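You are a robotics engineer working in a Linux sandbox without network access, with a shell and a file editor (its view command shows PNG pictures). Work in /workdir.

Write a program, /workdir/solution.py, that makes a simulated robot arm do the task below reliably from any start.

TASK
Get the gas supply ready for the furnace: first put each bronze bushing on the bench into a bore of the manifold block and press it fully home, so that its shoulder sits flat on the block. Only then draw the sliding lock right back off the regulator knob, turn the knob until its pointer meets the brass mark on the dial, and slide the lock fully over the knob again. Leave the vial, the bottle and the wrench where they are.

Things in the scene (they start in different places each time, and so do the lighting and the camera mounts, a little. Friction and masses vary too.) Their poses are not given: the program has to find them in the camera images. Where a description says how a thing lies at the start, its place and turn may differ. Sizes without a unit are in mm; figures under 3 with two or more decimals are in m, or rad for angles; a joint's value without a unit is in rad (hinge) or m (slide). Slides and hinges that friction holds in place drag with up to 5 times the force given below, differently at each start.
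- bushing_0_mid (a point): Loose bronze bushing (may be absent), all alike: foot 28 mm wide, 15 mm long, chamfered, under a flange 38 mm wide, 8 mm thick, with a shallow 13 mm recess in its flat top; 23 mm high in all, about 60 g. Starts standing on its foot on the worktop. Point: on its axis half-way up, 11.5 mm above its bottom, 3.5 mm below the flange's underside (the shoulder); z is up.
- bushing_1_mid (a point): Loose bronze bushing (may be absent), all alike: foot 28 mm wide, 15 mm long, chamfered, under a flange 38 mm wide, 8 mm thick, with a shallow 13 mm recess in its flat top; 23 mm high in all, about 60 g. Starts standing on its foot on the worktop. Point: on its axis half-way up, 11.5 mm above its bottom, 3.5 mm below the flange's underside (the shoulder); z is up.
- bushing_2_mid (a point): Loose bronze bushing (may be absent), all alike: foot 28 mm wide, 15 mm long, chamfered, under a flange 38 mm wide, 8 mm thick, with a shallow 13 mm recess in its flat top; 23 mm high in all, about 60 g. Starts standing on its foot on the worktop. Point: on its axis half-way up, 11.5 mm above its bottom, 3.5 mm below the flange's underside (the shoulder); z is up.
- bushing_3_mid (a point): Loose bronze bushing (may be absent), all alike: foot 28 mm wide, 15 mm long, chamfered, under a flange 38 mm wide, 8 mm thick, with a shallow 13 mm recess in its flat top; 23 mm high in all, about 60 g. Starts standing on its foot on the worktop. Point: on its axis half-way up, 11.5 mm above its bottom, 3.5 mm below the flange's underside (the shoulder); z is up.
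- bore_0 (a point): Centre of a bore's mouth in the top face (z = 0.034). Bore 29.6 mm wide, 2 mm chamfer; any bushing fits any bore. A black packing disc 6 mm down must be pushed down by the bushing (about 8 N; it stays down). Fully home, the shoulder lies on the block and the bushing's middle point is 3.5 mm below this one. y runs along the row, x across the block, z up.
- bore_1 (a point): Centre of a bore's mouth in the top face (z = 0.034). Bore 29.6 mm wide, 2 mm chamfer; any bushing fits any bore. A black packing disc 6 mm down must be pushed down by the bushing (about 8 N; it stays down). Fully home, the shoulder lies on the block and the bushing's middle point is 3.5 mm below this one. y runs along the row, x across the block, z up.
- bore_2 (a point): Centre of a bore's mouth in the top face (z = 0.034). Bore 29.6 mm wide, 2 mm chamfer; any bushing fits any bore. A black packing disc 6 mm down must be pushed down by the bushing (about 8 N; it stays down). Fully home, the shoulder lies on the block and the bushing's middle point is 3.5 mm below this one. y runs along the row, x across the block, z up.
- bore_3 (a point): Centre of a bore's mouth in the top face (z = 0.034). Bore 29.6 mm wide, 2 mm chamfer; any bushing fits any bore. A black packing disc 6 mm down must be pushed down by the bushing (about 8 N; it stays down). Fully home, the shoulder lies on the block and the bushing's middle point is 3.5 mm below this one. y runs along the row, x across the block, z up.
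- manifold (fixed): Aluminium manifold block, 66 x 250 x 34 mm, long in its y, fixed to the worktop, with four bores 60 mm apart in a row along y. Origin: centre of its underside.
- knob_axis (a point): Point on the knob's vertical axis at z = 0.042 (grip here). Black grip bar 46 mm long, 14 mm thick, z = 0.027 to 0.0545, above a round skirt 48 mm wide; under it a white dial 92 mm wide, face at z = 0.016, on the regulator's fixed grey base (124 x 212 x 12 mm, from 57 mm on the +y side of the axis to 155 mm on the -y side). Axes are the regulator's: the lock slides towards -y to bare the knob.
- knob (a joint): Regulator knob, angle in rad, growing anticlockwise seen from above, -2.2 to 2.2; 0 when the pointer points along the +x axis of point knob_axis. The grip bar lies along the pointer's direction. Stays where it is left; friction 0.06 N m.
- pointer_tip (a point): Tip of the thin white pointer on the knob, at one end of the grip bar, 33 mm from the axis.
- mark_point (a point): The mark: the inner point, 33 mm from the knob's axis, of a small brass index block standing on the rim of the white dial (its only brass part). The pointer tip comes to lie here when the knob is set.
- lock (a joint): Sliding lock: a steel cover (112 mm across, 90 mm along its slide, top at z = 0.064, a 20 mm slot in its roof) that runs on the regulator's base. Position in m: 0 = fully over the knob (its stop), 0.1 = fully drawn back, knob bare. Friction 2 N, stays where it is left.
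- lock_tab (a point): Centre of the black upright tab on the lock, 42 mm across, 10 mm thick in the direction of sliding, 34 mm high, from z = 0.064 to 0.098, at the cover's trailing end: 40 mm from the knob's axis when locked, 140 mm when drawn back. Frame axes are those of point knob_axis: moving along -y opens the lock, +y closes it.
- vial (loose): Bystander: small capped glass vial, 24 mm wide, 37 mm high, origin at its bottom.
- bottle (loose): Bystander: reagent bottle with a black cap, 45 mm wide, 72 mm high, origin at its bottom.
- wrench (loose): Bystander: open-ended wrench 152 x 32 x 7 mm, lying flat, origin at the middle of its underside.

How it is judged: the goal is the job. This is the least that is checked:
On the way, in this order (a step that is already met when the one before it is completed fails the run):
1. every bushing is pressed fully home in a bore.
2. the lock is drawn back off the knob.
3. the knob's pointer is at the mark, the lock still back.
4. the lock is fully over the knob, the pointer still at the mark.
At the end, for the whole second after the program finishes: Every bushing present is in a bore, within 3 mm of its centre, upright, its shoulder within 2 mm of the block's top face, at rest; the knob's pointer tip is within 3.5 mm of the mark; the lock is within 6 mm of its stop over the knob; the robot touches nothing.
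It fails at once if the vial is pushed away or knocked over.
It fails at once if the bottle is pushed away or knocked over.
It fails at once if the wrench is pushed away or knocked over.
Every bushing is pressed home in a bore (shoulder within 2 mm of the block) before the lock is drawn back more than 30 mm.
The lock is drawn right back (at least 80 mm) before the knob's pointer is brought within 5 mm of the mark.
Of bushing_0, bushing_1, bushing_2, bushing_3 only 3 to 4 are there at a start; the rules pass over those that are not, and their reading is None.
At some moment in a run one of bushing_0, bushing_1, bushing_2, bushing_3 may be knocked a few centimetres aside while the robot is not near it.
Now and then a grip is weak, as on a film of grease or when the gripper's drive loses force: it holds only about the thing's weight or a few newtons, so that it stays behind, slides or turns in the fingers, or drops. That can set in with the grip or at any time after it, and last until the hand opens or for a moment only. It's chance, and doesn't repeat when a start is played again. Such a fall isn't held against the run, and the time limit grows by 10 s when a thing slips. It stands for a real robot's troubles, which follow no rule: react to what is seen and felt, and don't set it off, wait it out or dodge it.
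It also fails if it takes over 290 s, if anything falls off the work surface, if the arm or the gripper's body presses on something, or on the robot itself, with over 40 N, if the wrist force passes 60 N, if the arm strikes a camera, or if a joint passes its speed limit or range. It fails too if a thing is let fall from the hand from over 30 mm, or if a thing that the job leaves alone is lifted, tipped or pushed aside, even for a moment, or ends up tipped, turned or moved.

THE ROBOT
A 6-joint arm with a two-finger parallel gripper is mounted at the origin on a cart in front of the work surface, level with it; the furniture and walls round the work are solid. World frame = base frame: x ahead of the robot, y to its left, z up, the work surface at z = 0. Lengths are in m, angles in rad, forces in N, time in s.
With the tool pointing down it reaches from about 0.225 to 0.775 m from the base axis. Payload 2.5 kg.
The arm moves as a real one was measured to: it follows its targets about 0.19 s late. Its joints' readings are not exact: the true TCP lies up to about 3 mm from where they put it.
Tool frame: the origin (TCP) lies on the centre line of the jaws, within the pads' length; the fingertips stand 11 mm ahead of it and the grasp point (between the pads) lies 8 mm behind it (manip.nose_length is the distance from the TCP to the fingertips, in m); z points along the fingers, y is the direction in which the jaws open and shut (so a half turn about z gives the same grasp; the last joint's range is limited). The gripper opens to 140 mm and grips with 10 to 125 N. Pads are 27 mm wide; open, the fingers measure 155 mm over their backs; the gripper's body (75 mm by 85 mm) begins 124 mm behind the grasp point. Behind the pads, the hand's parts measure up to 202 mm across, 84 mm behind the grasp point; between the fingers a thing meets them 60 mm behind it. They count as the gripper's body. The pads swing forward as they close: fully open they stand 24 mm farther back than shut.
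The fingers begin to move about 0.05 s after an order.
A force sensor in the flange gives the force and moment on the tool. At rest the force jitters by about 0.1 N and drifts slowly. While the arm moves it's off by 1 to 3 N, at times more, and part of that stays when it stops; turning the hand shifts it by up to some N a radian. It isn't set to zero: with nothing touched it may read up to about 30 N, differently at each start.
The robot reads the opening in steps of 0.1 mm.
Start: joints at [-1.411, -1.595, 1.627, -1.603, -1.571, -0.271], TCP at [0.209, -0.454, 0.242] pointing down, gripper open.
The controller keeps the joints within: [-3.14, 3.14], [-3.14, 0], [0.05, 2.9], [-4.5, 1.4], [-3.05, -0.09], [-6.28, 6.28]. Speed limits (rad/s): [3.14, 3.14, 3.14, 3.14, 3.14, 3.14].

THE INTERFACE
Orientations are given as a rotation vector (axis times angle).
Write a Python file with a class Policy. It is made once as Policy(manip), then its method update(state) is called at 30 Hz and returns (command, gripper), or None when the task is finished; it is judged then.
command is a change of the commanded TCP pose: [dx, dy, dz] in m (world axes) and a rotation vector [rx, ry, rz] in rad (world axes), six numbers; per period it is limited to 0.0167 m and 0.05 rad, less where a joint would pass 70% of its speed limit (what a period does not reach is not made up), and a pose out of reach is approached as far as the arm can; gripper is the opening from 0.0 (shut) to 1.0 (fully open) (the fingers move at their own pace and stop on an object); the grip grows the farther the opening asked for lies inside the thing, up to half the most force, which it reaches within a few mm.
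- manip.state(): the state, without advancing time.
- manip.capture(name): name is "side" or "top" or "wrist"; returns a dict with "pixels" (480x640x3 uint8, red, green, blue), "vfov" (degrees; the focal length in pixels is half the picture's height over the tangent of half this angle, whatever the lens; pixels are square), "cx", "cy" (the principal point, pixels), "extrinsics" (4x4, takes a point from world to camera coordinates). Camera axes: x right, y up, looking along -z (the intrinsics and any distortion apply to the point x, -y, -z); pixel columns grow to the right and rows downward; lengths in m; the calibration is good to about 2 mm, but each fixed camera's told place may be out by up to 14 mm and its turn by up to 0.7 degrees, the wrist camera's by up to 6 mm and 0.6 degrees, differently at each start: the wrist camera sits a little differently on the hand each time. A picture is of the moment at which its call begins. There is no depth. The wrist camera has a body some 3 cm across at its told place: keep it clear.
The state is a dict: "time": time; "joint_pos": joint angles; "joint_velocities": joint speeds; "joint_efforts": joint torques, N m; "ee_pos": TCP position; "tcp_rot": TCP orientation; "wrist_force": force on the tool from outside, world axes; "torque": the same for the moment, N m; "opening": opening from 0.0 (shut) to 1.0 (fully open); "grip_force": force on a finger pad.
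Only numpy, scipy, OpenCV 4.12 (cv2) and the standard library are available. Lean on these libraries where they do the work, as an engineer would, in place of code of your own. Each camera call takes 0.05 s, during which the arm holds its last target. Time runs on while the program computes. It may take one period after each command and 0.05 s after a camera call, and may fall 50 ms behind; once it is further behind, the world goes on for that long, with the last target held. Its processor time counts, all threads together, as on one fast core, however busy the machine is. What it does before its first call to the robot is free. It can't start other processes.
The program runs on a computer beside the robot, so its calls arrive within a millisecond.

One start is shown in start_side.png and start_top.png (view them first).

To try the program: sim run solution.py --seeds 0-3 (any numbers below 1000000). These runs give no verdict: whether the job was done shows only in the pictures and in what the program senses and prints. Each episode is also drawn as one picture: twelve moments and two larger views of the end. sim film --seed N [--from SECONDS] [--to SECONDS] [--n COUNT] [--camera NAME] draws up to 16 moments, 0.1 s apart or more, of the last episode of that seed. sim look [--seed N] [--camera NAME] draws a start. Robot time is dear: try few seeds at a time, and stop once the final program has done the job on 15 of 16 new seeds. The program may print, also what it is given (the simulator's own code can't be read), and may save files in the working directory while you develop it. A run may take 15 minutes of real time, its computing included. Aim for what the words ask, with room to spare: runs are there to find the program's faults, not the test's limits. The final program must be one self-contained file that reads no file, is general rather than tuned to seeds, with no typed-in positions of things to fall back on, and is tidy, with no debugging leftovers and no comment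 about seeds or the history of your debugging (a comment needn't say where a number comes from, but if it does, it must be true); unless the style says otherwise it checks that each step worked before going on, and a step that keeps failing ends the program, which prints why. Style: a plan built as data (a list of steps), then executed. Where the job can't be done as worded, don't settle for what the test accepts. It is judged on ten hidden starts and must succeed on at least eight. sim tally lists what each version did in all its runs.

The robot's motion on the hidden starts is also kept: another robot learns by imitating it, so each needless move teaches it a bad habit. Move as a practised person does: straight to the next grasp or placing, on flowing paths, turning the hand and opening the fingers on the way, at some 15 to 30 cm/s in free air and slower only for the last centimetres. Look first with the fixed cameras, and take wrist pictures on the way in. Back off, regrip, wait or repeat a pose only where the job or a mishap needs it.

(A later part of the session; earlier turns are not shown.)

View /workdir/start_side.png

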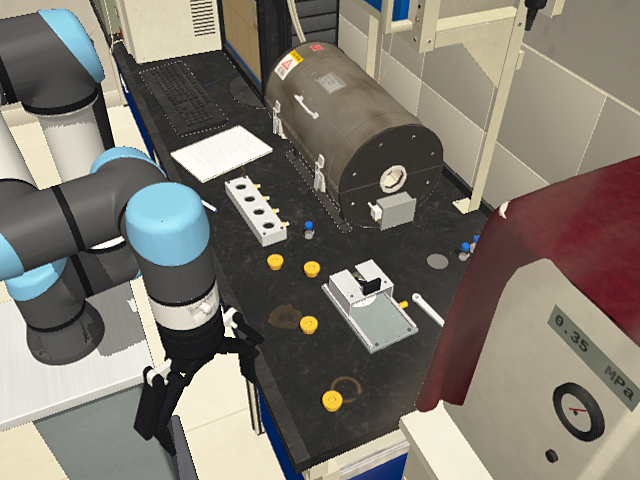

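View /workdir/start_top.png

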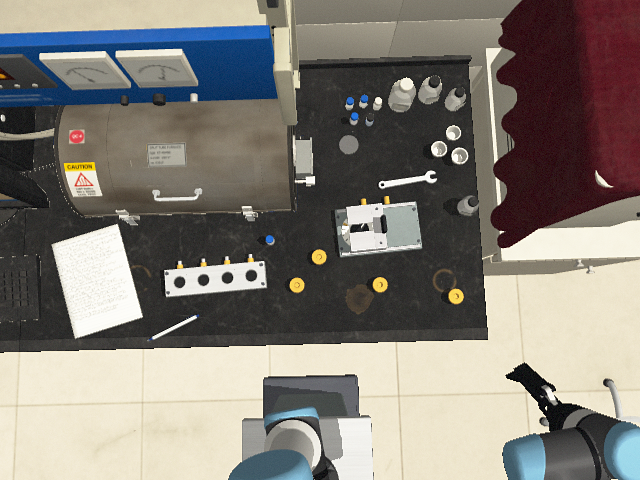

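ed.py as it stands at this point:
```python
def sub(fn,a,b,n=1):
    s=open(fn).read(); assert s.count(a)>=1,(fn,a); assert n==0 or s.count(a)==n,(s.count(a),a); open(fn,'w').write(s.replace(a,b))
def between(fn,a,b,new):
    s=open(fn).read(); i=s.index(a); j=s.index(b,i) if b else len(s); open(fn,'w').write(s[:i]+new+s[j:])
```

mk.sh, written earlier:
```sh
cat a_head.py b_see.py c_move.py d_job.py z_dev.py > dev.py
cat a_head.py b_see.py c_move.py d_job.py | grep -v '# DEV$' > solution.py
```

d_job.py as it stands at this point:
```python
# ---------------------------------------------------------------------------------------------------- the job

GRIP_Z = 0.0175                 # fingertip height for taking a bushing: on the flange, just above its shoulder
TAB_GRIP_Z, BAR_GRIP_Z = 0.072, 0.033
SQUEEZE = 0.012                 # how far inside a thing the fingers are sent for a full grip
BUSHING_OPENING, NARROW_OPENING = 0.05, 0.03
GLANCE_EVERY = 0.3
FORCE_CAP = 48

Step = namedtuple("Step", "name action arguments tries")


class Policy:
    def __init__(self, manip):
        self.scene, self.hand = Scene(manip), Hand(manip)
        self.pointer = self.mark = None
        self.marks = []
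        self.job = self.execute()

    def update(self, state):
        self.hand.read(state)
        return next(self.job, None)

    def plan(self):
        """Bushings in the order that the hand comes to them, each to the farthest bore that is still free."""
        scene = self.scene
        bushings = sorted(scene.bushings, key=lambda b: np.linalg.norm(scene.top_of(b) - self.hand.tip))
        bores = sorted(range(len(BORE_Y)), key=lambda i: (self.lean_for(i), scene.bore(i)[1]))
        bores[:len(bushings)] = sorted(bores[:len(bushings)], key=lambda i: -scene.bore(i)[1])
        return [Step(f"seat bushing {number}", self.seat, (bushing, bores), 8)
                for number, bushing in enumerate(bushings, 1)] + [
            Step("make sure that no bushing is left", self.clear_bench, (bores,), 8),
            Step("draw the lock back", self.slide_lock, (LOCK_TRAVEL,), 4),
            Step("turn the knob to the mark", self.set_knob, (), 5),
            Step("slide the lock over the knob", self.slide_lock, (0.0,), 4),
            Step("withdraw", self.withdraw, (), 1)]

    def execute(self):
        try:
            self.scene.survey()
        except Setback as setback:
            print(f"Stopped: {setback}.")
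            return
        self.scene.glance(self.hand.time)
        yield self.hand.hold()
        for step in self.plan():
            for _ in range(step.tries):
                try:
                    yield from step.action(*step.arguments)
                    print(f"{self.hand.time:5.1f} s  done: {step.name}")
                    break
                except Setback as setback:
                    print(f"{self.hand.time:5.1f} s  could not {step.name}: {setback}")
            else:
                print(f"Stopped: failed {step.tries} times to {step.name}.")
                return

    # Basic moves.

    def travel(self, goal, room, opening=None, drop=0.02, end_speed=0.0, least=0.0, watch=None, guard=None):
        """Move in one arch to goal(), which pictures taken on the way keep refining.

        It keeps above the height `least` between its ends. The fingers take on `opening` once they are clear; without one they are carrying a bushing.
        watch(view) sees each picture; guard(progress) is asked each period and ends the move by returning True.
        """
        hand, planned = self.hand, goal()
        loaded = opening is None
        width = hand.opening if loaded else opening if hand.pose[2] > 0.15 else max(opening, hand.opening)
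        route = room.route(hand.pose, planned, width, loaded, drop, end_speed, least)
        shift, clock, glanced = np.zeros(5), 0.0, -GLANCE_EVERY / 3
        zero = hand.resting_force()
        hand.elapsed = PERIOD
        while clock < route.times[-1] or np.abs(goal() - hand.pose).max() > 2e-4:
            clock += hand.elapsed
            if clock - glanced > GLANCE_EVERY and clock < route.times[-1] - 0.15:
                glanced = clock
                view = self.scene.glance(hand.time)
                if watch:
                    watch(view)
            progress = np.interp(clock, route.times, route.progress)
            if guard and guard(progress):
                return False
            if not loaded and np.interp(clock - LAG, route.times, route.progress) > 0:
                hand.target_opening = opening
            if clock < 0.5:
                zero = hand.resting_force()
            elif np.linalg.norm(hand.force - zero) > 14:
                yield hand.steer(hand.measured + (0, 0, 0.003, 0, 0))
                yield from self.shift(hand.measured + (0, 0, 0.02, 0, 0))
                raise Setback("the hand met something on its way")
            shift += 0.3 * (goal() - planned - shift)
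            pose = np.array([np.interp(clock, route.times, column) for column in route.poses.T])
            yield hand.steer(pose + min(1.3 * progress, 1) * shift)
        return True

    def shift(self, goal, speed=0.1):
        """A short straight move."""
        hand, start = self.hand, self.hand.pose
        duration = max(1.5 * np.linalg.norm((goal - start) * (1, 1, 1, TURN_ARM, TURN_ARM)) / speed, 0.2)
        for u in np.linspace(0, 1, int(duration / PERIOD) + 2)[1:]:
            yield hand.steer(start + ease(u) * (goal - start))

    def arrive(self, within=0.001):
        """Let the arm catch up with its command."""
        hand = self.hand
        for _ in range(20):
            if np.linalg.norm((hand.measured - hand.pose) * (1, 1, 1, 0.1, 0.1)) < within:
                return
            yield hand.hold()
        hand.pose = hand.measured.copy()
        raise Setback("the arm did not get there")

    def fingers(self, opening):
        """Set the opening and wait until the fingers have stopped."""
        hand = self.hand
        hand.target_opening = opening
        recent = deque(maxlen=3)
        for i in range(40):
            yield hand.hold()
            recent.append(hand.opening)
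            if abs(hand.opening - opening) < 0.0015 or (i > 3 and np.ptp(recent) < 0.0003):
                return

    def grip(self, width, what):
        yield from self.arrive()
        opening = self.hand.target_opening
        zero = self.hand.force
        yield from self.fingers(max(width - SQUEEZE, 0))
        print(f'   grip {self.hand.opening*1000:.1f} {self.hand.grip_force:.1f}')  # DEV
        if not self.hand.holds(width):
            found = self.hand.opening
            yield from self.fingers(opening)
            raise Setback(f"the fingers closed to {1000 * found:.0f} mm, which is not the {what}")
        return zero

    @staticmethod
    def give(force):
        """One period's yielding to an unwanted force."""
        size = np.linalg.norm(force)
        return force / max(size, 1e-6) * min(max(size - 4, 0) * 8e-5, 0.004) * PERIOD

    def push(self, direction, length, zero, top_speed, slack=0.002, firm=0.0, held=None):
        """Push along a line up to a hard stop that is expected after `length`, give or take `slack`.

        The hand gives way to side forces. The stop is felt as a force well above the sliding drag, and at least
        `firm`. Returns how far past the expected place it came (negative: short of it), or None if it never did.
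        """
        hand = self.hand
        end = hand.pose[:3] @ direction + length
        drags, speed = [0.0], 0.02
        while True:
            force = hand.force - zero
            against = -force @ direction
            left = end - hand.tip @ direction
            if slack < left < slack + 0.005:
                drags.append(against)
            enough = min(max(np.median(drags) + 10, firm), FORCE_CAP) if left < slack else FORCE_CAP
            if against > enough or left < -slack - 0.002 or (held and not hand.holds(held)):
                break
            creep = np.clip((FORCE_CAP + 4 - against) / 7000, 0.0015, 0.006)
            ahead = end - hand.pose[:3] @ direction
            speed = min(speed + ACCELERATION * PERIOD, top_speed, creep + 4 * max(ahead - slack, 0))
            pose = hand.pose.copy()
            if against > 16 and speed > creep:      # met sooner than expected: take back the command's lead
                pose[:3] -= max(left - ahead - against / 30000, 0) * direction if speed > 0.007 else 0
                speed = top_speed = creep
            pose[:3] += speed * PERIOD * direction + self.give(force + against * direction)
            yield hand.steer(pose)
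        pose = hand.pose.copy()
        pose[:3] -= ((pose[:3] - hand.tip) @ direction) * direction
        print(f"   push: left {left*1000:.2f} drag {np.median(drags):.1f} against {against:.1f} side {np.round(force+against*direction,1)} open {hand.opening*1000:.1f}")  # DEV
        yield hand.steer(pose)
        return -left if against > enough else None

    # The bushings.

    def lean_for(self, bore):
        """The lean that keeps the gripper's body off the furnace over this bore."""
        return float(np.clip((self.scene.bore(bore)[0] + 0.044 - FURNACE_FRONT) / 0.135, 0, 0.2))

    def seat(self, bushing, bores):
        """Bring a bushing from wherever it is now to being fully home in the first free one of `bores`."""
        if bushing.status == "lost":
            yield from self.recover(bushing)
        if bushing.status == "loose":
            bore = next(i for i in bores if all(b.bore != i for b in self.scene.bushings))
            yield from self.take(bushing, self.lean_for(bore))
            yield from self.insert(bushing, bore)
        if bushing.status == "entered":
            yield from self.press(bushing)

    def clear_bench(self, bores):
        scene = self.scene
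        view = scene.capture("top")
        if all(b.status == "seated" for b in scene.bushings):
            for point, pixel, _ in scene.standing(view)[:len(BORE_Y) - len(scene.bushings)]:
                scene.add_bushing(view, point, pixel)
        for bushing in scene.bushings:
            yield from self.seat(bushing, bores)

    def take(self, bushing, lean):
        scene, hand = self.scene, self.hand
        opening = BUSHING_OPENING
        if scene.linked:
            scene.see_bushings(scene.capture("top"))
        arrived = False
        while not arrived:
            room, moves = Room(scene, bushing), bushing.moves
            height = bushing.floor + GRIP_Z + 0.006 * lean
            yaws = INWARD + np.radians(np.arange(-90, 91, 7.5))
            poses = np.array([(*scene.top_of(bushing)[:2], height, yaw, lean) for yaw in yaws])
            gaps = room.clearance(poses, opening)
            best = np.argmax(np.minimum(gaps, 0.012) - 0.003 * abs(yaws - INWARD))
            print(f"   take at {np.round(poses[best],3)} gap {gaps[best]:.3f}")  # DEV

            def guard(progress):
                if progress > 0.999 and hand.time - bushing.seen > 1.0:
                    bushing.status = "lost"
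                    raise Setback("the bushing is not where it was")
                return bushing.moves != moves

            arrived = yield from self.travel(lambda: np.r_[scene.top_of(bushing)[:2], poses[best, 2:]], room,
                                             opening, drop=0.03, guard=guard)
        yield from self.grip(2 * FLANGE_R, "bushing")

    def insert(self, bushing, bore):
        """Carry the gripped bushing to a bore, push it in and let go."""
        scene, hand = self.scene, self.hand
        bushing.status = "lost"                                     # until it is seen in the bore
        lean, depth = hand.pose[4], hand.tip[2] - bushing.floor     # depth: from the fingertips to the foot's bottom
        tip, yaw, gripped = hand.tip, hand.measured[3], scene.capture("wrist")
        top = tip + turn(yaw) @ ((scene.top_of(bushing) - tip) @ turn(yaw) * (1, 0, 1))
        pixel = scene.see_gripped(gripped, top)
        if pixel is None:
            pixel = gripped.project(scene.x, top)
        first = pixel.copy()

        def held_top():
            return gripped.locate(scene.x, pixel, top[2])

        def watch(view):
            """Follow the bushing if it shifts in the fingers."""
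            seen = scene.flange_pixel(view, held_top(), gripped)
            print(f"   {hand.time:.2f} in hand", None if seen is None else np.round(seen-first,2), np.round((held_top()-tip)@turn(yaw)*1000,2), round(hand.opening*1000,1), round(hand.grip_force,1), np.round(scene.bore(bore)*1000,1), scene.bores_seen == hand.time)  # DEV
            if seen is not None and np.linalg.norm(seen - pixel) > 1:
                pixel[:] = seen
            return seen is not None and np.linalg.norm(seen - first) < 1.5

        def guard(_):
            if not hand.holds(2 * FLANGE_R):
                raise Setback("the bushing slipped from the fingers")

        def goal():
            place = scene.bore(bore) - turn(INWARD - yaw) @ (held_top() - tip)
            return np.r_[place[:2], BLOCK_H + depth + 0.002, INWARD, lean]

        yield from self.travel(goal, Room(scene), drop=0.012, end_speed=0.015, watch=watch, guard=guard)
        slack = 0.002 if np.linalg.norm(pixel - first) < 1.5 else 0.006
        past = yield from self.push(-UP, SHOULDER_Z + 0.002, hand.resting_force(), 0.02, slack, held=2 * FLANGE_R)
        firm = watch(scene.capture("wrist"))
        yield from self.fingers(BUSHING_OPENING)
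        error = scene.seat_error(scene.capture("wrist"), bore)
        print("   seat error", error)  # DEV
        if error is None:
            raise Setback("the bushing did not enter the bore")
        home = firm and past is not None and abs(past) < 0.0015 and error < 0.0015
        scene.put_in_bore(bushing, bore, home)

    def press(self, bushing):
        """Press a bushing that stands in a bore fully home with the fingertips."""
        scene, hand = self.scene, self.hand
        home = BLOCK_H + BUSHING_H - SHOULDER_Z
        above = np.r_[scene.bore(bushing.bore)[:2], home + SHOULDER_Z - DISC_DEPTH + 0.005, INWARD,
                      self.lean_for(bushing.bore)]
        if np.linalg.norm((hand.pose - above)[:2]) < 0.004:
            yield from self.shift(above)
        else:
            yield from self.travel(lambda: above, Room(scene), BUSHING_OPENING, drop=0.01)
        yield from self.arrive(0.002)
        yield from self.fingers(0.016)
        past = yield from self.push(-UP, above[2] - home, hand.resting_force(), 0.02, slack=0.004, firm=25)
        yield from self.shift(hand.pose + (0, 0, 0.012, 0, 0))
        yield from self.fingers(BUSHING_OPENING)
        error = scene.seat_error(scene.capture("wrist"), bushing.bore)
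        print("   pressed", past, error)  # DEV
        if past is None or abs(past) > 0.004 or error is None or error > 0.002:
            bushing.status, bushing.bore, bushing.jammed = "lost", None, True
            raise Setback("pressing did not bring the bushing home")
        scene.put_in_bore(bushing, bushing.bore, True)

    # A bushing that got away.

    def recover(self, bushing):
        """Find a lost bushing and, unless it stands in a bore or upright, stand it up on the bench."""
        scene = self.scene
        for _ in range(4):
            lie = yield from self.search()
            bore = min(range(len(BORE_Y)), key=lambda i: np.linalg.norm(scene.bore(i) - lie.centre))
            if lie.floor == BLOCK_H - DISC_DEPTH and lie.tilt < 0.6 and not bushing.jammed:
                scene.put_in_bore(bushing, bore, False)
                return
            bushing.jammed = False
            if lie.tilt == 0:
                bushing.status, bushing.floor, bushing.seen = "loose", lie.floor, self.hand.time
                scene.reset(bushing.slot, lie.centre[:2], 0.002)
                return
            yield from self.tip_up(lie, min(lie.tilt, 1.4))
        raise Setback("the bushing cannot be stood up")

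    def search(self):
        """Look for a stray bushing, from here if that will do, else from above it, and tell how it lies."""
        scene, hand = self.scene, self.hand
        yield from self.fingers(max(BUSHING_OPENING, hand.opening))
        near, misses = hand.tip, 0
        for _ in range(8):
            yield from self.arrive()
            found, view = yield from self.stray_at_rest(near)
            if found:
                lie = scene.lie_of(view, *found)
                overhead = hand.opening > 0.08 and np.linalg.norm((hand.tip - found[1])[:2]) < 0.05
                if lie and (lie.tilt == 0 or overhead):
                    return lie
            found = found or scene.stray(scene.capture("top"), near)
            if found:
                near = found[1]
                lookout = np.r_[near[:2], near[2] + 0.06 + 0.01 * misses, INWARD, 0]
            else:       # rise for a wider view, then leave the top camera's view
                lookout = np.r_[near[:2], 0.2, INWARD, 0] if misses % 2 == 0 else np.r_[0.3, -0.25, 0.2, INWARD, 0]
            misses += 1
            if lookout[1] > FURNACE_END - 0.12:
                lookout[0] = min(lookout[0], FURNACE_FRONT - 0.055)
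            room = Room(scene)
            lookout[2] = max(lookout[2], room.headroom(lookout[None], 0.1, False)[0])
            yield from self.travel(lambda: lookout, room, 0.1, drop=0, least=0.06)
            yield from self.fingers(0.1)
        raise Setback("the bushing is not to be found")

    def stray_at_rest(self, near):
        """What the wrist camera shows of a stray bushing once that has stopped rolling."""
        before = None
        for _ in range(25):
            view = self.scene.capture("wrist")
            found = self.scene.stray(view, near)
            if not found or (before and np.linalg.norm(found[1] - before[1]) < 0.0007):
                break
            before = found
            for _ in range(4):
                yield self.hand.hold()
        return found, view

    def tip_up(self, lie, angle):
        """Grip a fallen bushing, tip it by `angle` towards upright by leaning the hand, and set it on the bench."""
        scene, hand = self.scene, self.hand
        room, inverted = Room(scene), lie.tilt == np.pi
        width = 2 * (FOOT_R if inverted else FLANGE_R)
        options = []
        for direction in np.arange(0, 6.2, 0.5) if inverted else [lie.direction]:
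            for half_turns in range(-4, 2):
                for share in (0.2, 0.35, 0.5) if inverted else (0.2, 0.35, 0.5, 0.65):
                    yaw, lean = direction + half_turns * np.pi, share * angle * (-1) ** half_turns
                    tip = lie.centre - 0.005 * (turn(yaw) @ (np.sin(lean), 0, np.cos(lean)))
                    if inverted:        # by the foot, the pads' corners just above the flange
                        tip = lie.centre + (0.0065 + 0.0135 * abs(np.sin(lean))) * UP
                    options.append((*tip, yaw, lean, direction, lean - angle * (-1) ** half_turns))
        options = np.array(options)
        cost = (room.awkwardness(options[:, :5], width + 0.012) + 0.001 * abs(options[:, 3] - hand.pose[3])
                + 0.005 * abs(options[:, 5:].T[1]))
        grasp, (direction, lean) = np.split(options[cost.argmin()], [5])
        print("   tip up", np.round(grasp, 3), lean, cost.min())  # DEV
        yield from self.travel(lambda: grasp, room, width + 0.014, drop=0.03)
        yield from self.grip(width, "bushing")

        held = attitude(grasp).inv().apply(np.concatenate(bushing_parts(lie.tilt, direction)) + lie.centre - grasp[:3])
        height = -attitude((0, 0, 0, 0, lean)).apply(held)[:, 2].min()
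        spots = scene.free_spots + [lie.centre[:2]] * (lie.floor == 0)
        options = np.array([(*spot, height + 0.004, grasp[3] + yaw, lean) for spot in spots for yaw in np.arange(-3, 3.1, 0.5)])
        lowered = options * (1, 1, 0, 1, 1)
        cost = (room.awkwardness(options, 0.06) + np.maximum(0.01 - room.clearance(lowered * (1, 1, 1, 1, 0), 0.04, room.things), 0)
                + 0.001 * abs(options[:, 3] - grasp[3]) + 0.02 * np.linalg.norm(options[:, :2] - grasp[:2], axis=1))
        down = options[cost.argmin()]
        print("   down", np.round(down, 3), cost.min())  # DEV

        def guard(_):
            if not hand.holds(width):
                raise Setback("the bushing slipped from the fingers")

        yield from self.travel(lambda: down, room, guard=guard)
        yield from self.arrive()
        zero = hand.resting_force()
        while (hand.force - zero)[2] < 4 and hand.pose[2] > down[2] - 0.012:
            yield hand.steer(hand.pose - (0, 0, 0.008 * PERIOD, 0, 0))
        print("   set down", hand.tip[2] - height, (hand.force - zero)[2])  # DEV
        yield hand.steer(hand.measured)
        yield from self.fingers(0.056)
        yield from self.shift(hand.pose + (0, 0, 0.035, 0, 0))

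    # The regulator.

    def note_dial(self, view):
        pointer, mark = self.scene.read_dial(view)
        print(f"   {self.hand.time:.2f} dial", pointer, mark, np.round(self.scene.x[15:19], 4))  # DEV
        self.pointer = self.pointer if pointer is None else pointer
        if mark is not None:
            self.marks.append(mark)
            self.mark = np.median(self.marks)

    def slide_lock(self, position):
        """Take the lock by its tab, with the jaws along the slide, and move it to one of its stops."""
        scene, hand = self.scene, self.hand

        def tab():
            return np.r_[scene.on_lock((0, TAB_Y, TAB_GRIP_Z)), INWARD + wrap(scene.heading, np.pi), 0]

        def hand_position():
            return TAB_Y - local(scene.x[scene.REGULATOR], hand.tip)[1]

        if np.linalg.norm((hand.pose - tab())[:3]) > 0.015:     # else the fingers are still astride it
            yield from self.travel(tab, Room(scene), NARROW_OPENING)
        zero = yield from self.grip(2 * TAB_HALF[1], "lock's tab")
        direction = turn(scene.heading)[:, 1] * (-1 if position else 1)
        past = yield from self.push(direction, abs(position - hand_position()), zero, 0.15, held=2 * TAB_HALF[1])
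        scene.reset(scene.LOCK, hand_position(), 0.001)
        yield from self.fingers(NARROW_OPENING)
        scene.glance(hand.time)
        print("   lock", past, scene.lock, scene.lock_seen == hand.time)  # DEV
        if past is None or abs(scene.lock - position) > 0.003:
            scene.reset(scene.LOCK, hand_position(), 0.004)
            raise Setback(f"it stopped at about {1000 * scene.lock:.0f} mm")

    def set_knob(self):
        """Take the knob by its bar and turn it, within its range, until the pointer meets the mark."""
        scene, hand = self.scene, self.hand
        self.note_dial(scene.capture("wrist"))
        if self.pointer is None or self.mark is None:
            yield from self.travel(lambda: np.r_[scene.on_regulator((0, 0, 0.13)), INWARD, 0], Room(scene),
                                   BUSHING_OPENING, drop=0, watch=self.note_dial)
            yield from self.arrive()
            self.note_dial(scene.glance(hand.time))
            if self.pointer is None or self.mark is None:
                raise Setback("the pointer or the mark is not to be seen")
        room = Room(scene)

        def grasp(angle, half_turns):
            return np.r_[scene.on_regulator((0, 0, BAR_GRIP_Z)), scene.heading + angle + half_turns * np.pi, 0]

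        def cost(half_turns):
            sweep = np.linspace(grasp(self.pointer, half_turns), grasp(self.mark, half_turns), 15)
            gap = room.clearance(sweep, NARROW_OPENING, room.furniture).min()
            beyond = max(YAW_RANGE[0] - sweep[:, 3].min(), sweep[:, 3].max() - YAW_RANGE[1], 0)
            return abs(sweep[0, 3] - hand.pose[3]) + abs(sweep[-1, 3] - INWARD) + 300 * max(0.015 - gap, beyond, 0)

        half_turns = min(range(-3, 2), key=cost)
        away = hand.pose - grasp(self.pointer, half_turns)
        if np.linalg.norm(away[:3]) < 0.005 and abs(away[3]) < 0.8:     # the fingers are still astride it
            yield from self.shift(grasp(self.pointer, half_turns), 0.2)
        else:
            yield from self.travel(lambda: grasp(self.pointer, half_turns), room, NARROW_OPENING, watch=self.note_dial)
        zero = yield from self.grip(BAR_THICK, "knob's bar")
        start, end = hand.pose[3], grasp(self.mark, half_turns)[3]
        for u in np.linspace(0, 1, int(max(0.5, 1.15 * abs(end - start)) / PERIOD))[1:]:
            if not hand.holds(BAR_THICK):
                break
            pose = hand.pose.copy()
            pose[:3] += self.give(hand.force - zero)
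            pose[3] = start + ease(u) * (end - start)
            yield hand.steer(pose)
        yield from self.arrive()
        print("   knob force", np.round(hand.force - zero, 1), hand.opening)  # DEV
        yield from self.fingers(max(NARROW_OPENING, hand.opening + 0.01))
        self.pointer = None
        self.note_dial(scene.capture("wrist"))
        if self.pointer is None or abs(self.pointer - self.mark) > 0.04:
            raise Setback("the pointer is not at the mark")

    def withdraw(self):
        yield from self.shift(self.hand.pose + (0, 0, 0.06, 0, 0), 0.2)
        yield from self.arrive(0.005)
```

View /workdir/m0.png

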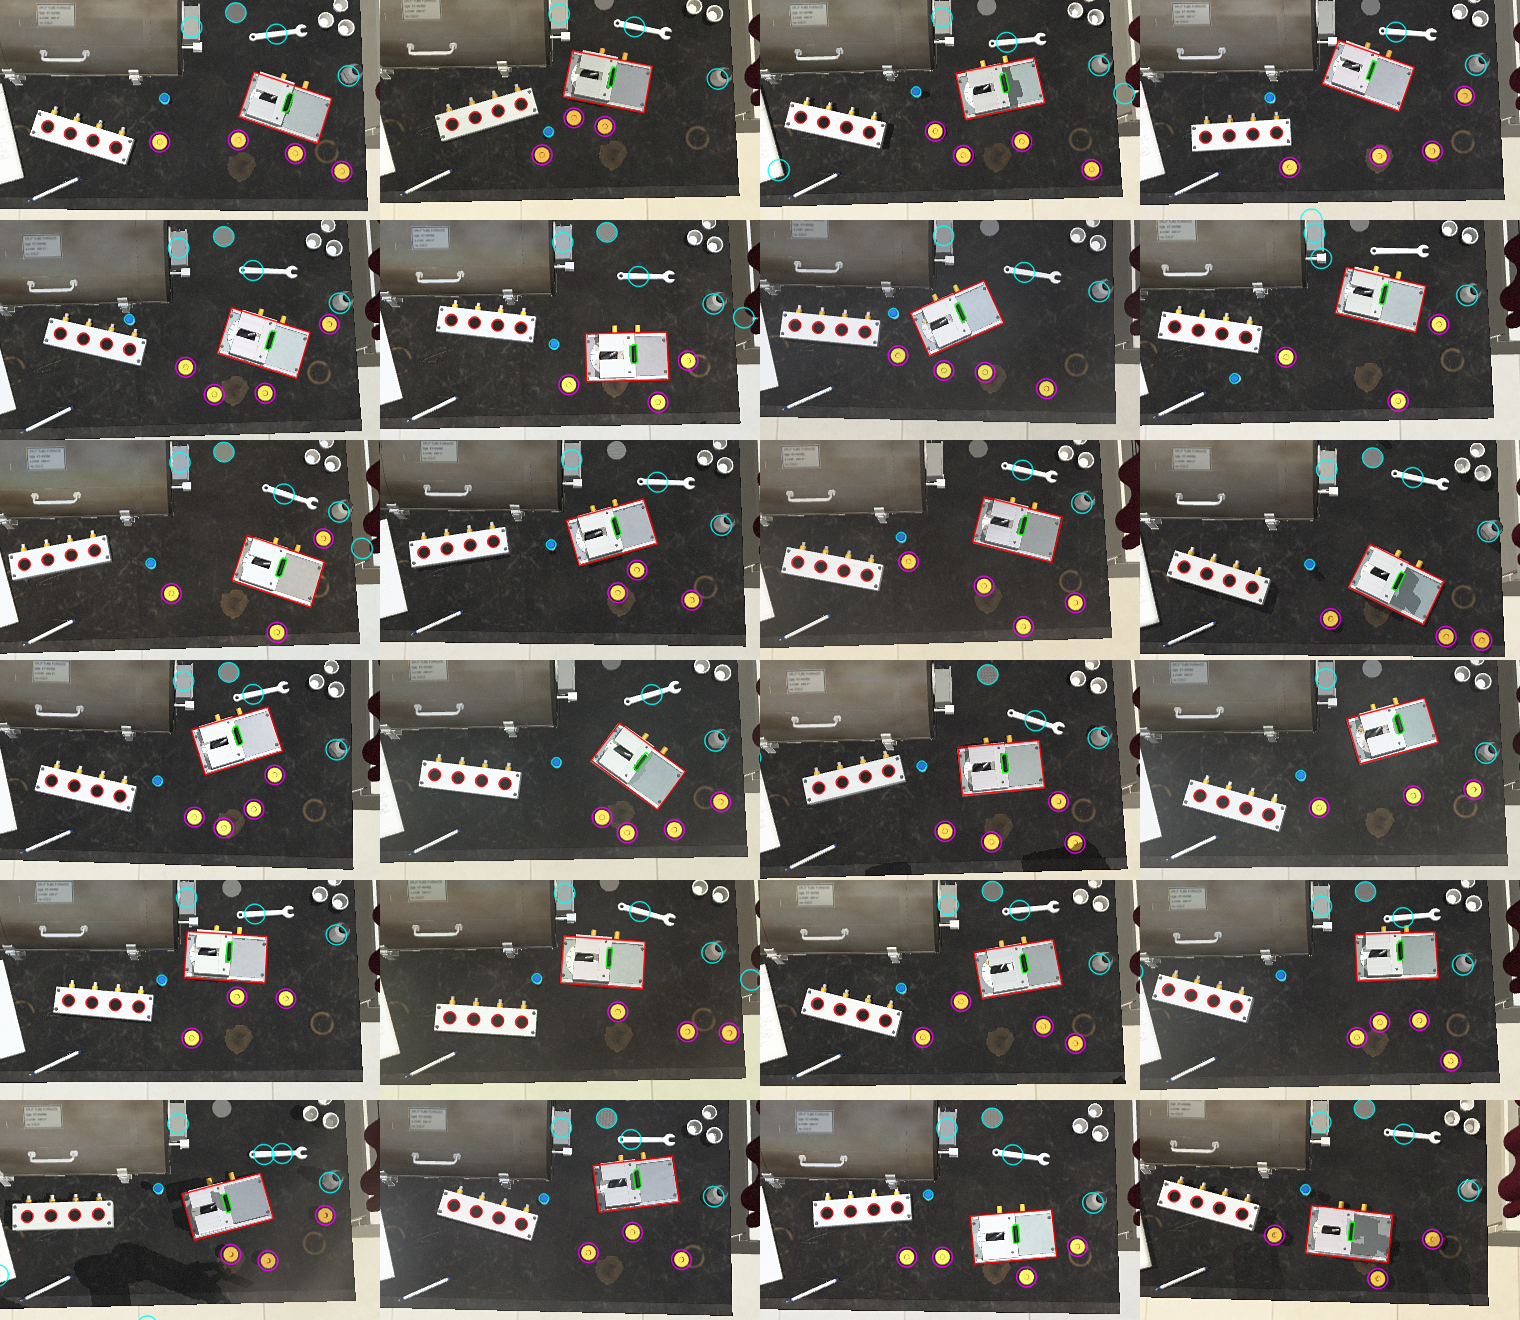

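```bash
cd /workdir; python3 - <<'E'
from ed import *
sub('d_job.py',"np.linalg.norm(seen - first) < 1.5\n","np.linalg.norm(seen - first) < 2.5 and seen[1] - first[1] < 0.7\n")
sub('d_job.py','"""Follow the bushing if it shifts in the fingers."""','"""Follow the bushing if it shifts in the fingers; tells whether it still sits as it was gripped."""')
sub('d_job.py',"abs(past) < 0.0015 and","-0.0015 < past < 0.0009 and")
E
sh mk.sh; cat > hook.py <<'E'
_Q = Policy
class Policy(_Q):
    def plan(s):
        p = super().plan(); b = p[0].arguments[0]
        def upset():
            b.status = 'lost'
            yield from s.travel(lambda: np.r_[s.scene.top_of(b)[:2], .08, INWARD, 0], Room(s.scene), .1, drop=0)
            lie = yield from s.search()
            yield from s.tip_up(lie._replace(direction=1.3), 1.25)
            if INVERT:
                lie = yield from s.search()
                yield from s.tip_up(lie, -1.4)
        return [Step('upset', upset, (), 1), p[0]]
E
(cat dev.py; echo "INVERT=0"; cat hook.py) > devA.py; (cat dev.py; echo "INVERT=1"; cat hook.py) > devB.py; sim run devA.py --seeds 2 | grep -v "in hand"
```

```text
seed 2: ran (34.84 s, 0.19 s of it while the program computed)
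  peaks (forces smoothed over 0.04 s; joint_speed as a share of its limit): {'wrist_N': 28.89, 'joint_speed': 0.46}
  printed:
       lie [np.float64(0.97), np.float64(0.972), np.float64(0.978), np.float64(0.969), np.float64(0.964), np.float64(0.993), np.float64(0.924)] Lie(centre=array([ 0.40493922, -0.3771423 ,  0.019     ]), floor=0.0, tilt=0, direction=0)
       tip up [ 0.404 -0.381  0.016 -1.842 -0.812] 0.4375 0.0034875
       grip 33.1 62.3
       down [ 0.405 -0.377  0.019 -1.842  0.438] 7.260086552607134e-05
       set down 0.003452295222930871 4.204912683948018
     10.7 s  done: upset
       lie [np.float64(0.956), np.float64(0.967), np.float64(0.975), np.float64(0.973), np.float64(0.971), np.float64(0.942), np.float64(0.92)] Lie(centre=array([ 0.400214  , -0.37753329,  0.02266689]), floor=0.0, tilt=0.5, direction=np.float64(3.5))
       lie [np.float64(0.938), np.float64(0.946), np.float64(0.913), np.float64(0.884), np.float64(0.85), np.float64(0.831), np.float64(0.885)] Lie(centre=array([ 0.4013916 , -0.38029152,  0.01920648]), floor=0.0, tilt=np.float64(1.2160906747839564), direction=np.float64(4.45))
       tip up [ 0.402 -0.377  0.016 -1.833  0.79 ] -0.42563173617438466 0.0034365660272821304
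       grip 33.2 62.1
       down [ 0.401 -0.38   0.018 -1.833 -0.426] 7.106762193878323e-05
       set down 0.002518528466836865 5.6612972959574055
       lie [np.float64(0.963), np.float64(0.96), np.float64(0.967), np.float64(0.966), np.float64(0.962), np.float64(0.992), np.float64(0.92)] Lie(centre=array([ 0.40303782, -0.37787708,  0.019     ]), floor=0.0, tilt=0, direction=0)
       take at [ 0.403 -0.378  0.018 -3.142  0.   ] gap 0.067
       grip 32.9 61.4
       push: left 3.78 drag 9.9 against 20.6 side [-12.8  -8.4   0. ] open 31.9
       seat error 0.0014636298028371623
       push: left 2.18 drag 0.5 against 26.2 side [-11.3  -5.1   0. ] open 16.1
       pressed -0.0021848945778741233 0.001396362968242099
     33.3 s  done: seat bushing 1
    d/run_533510.pkl [-0.0006 -0.005  -0.001   0.0004 -0.0049 -0.0028]
seed 2 drawn, picture: /workdir/pics/film_11_2.png
1 run
```

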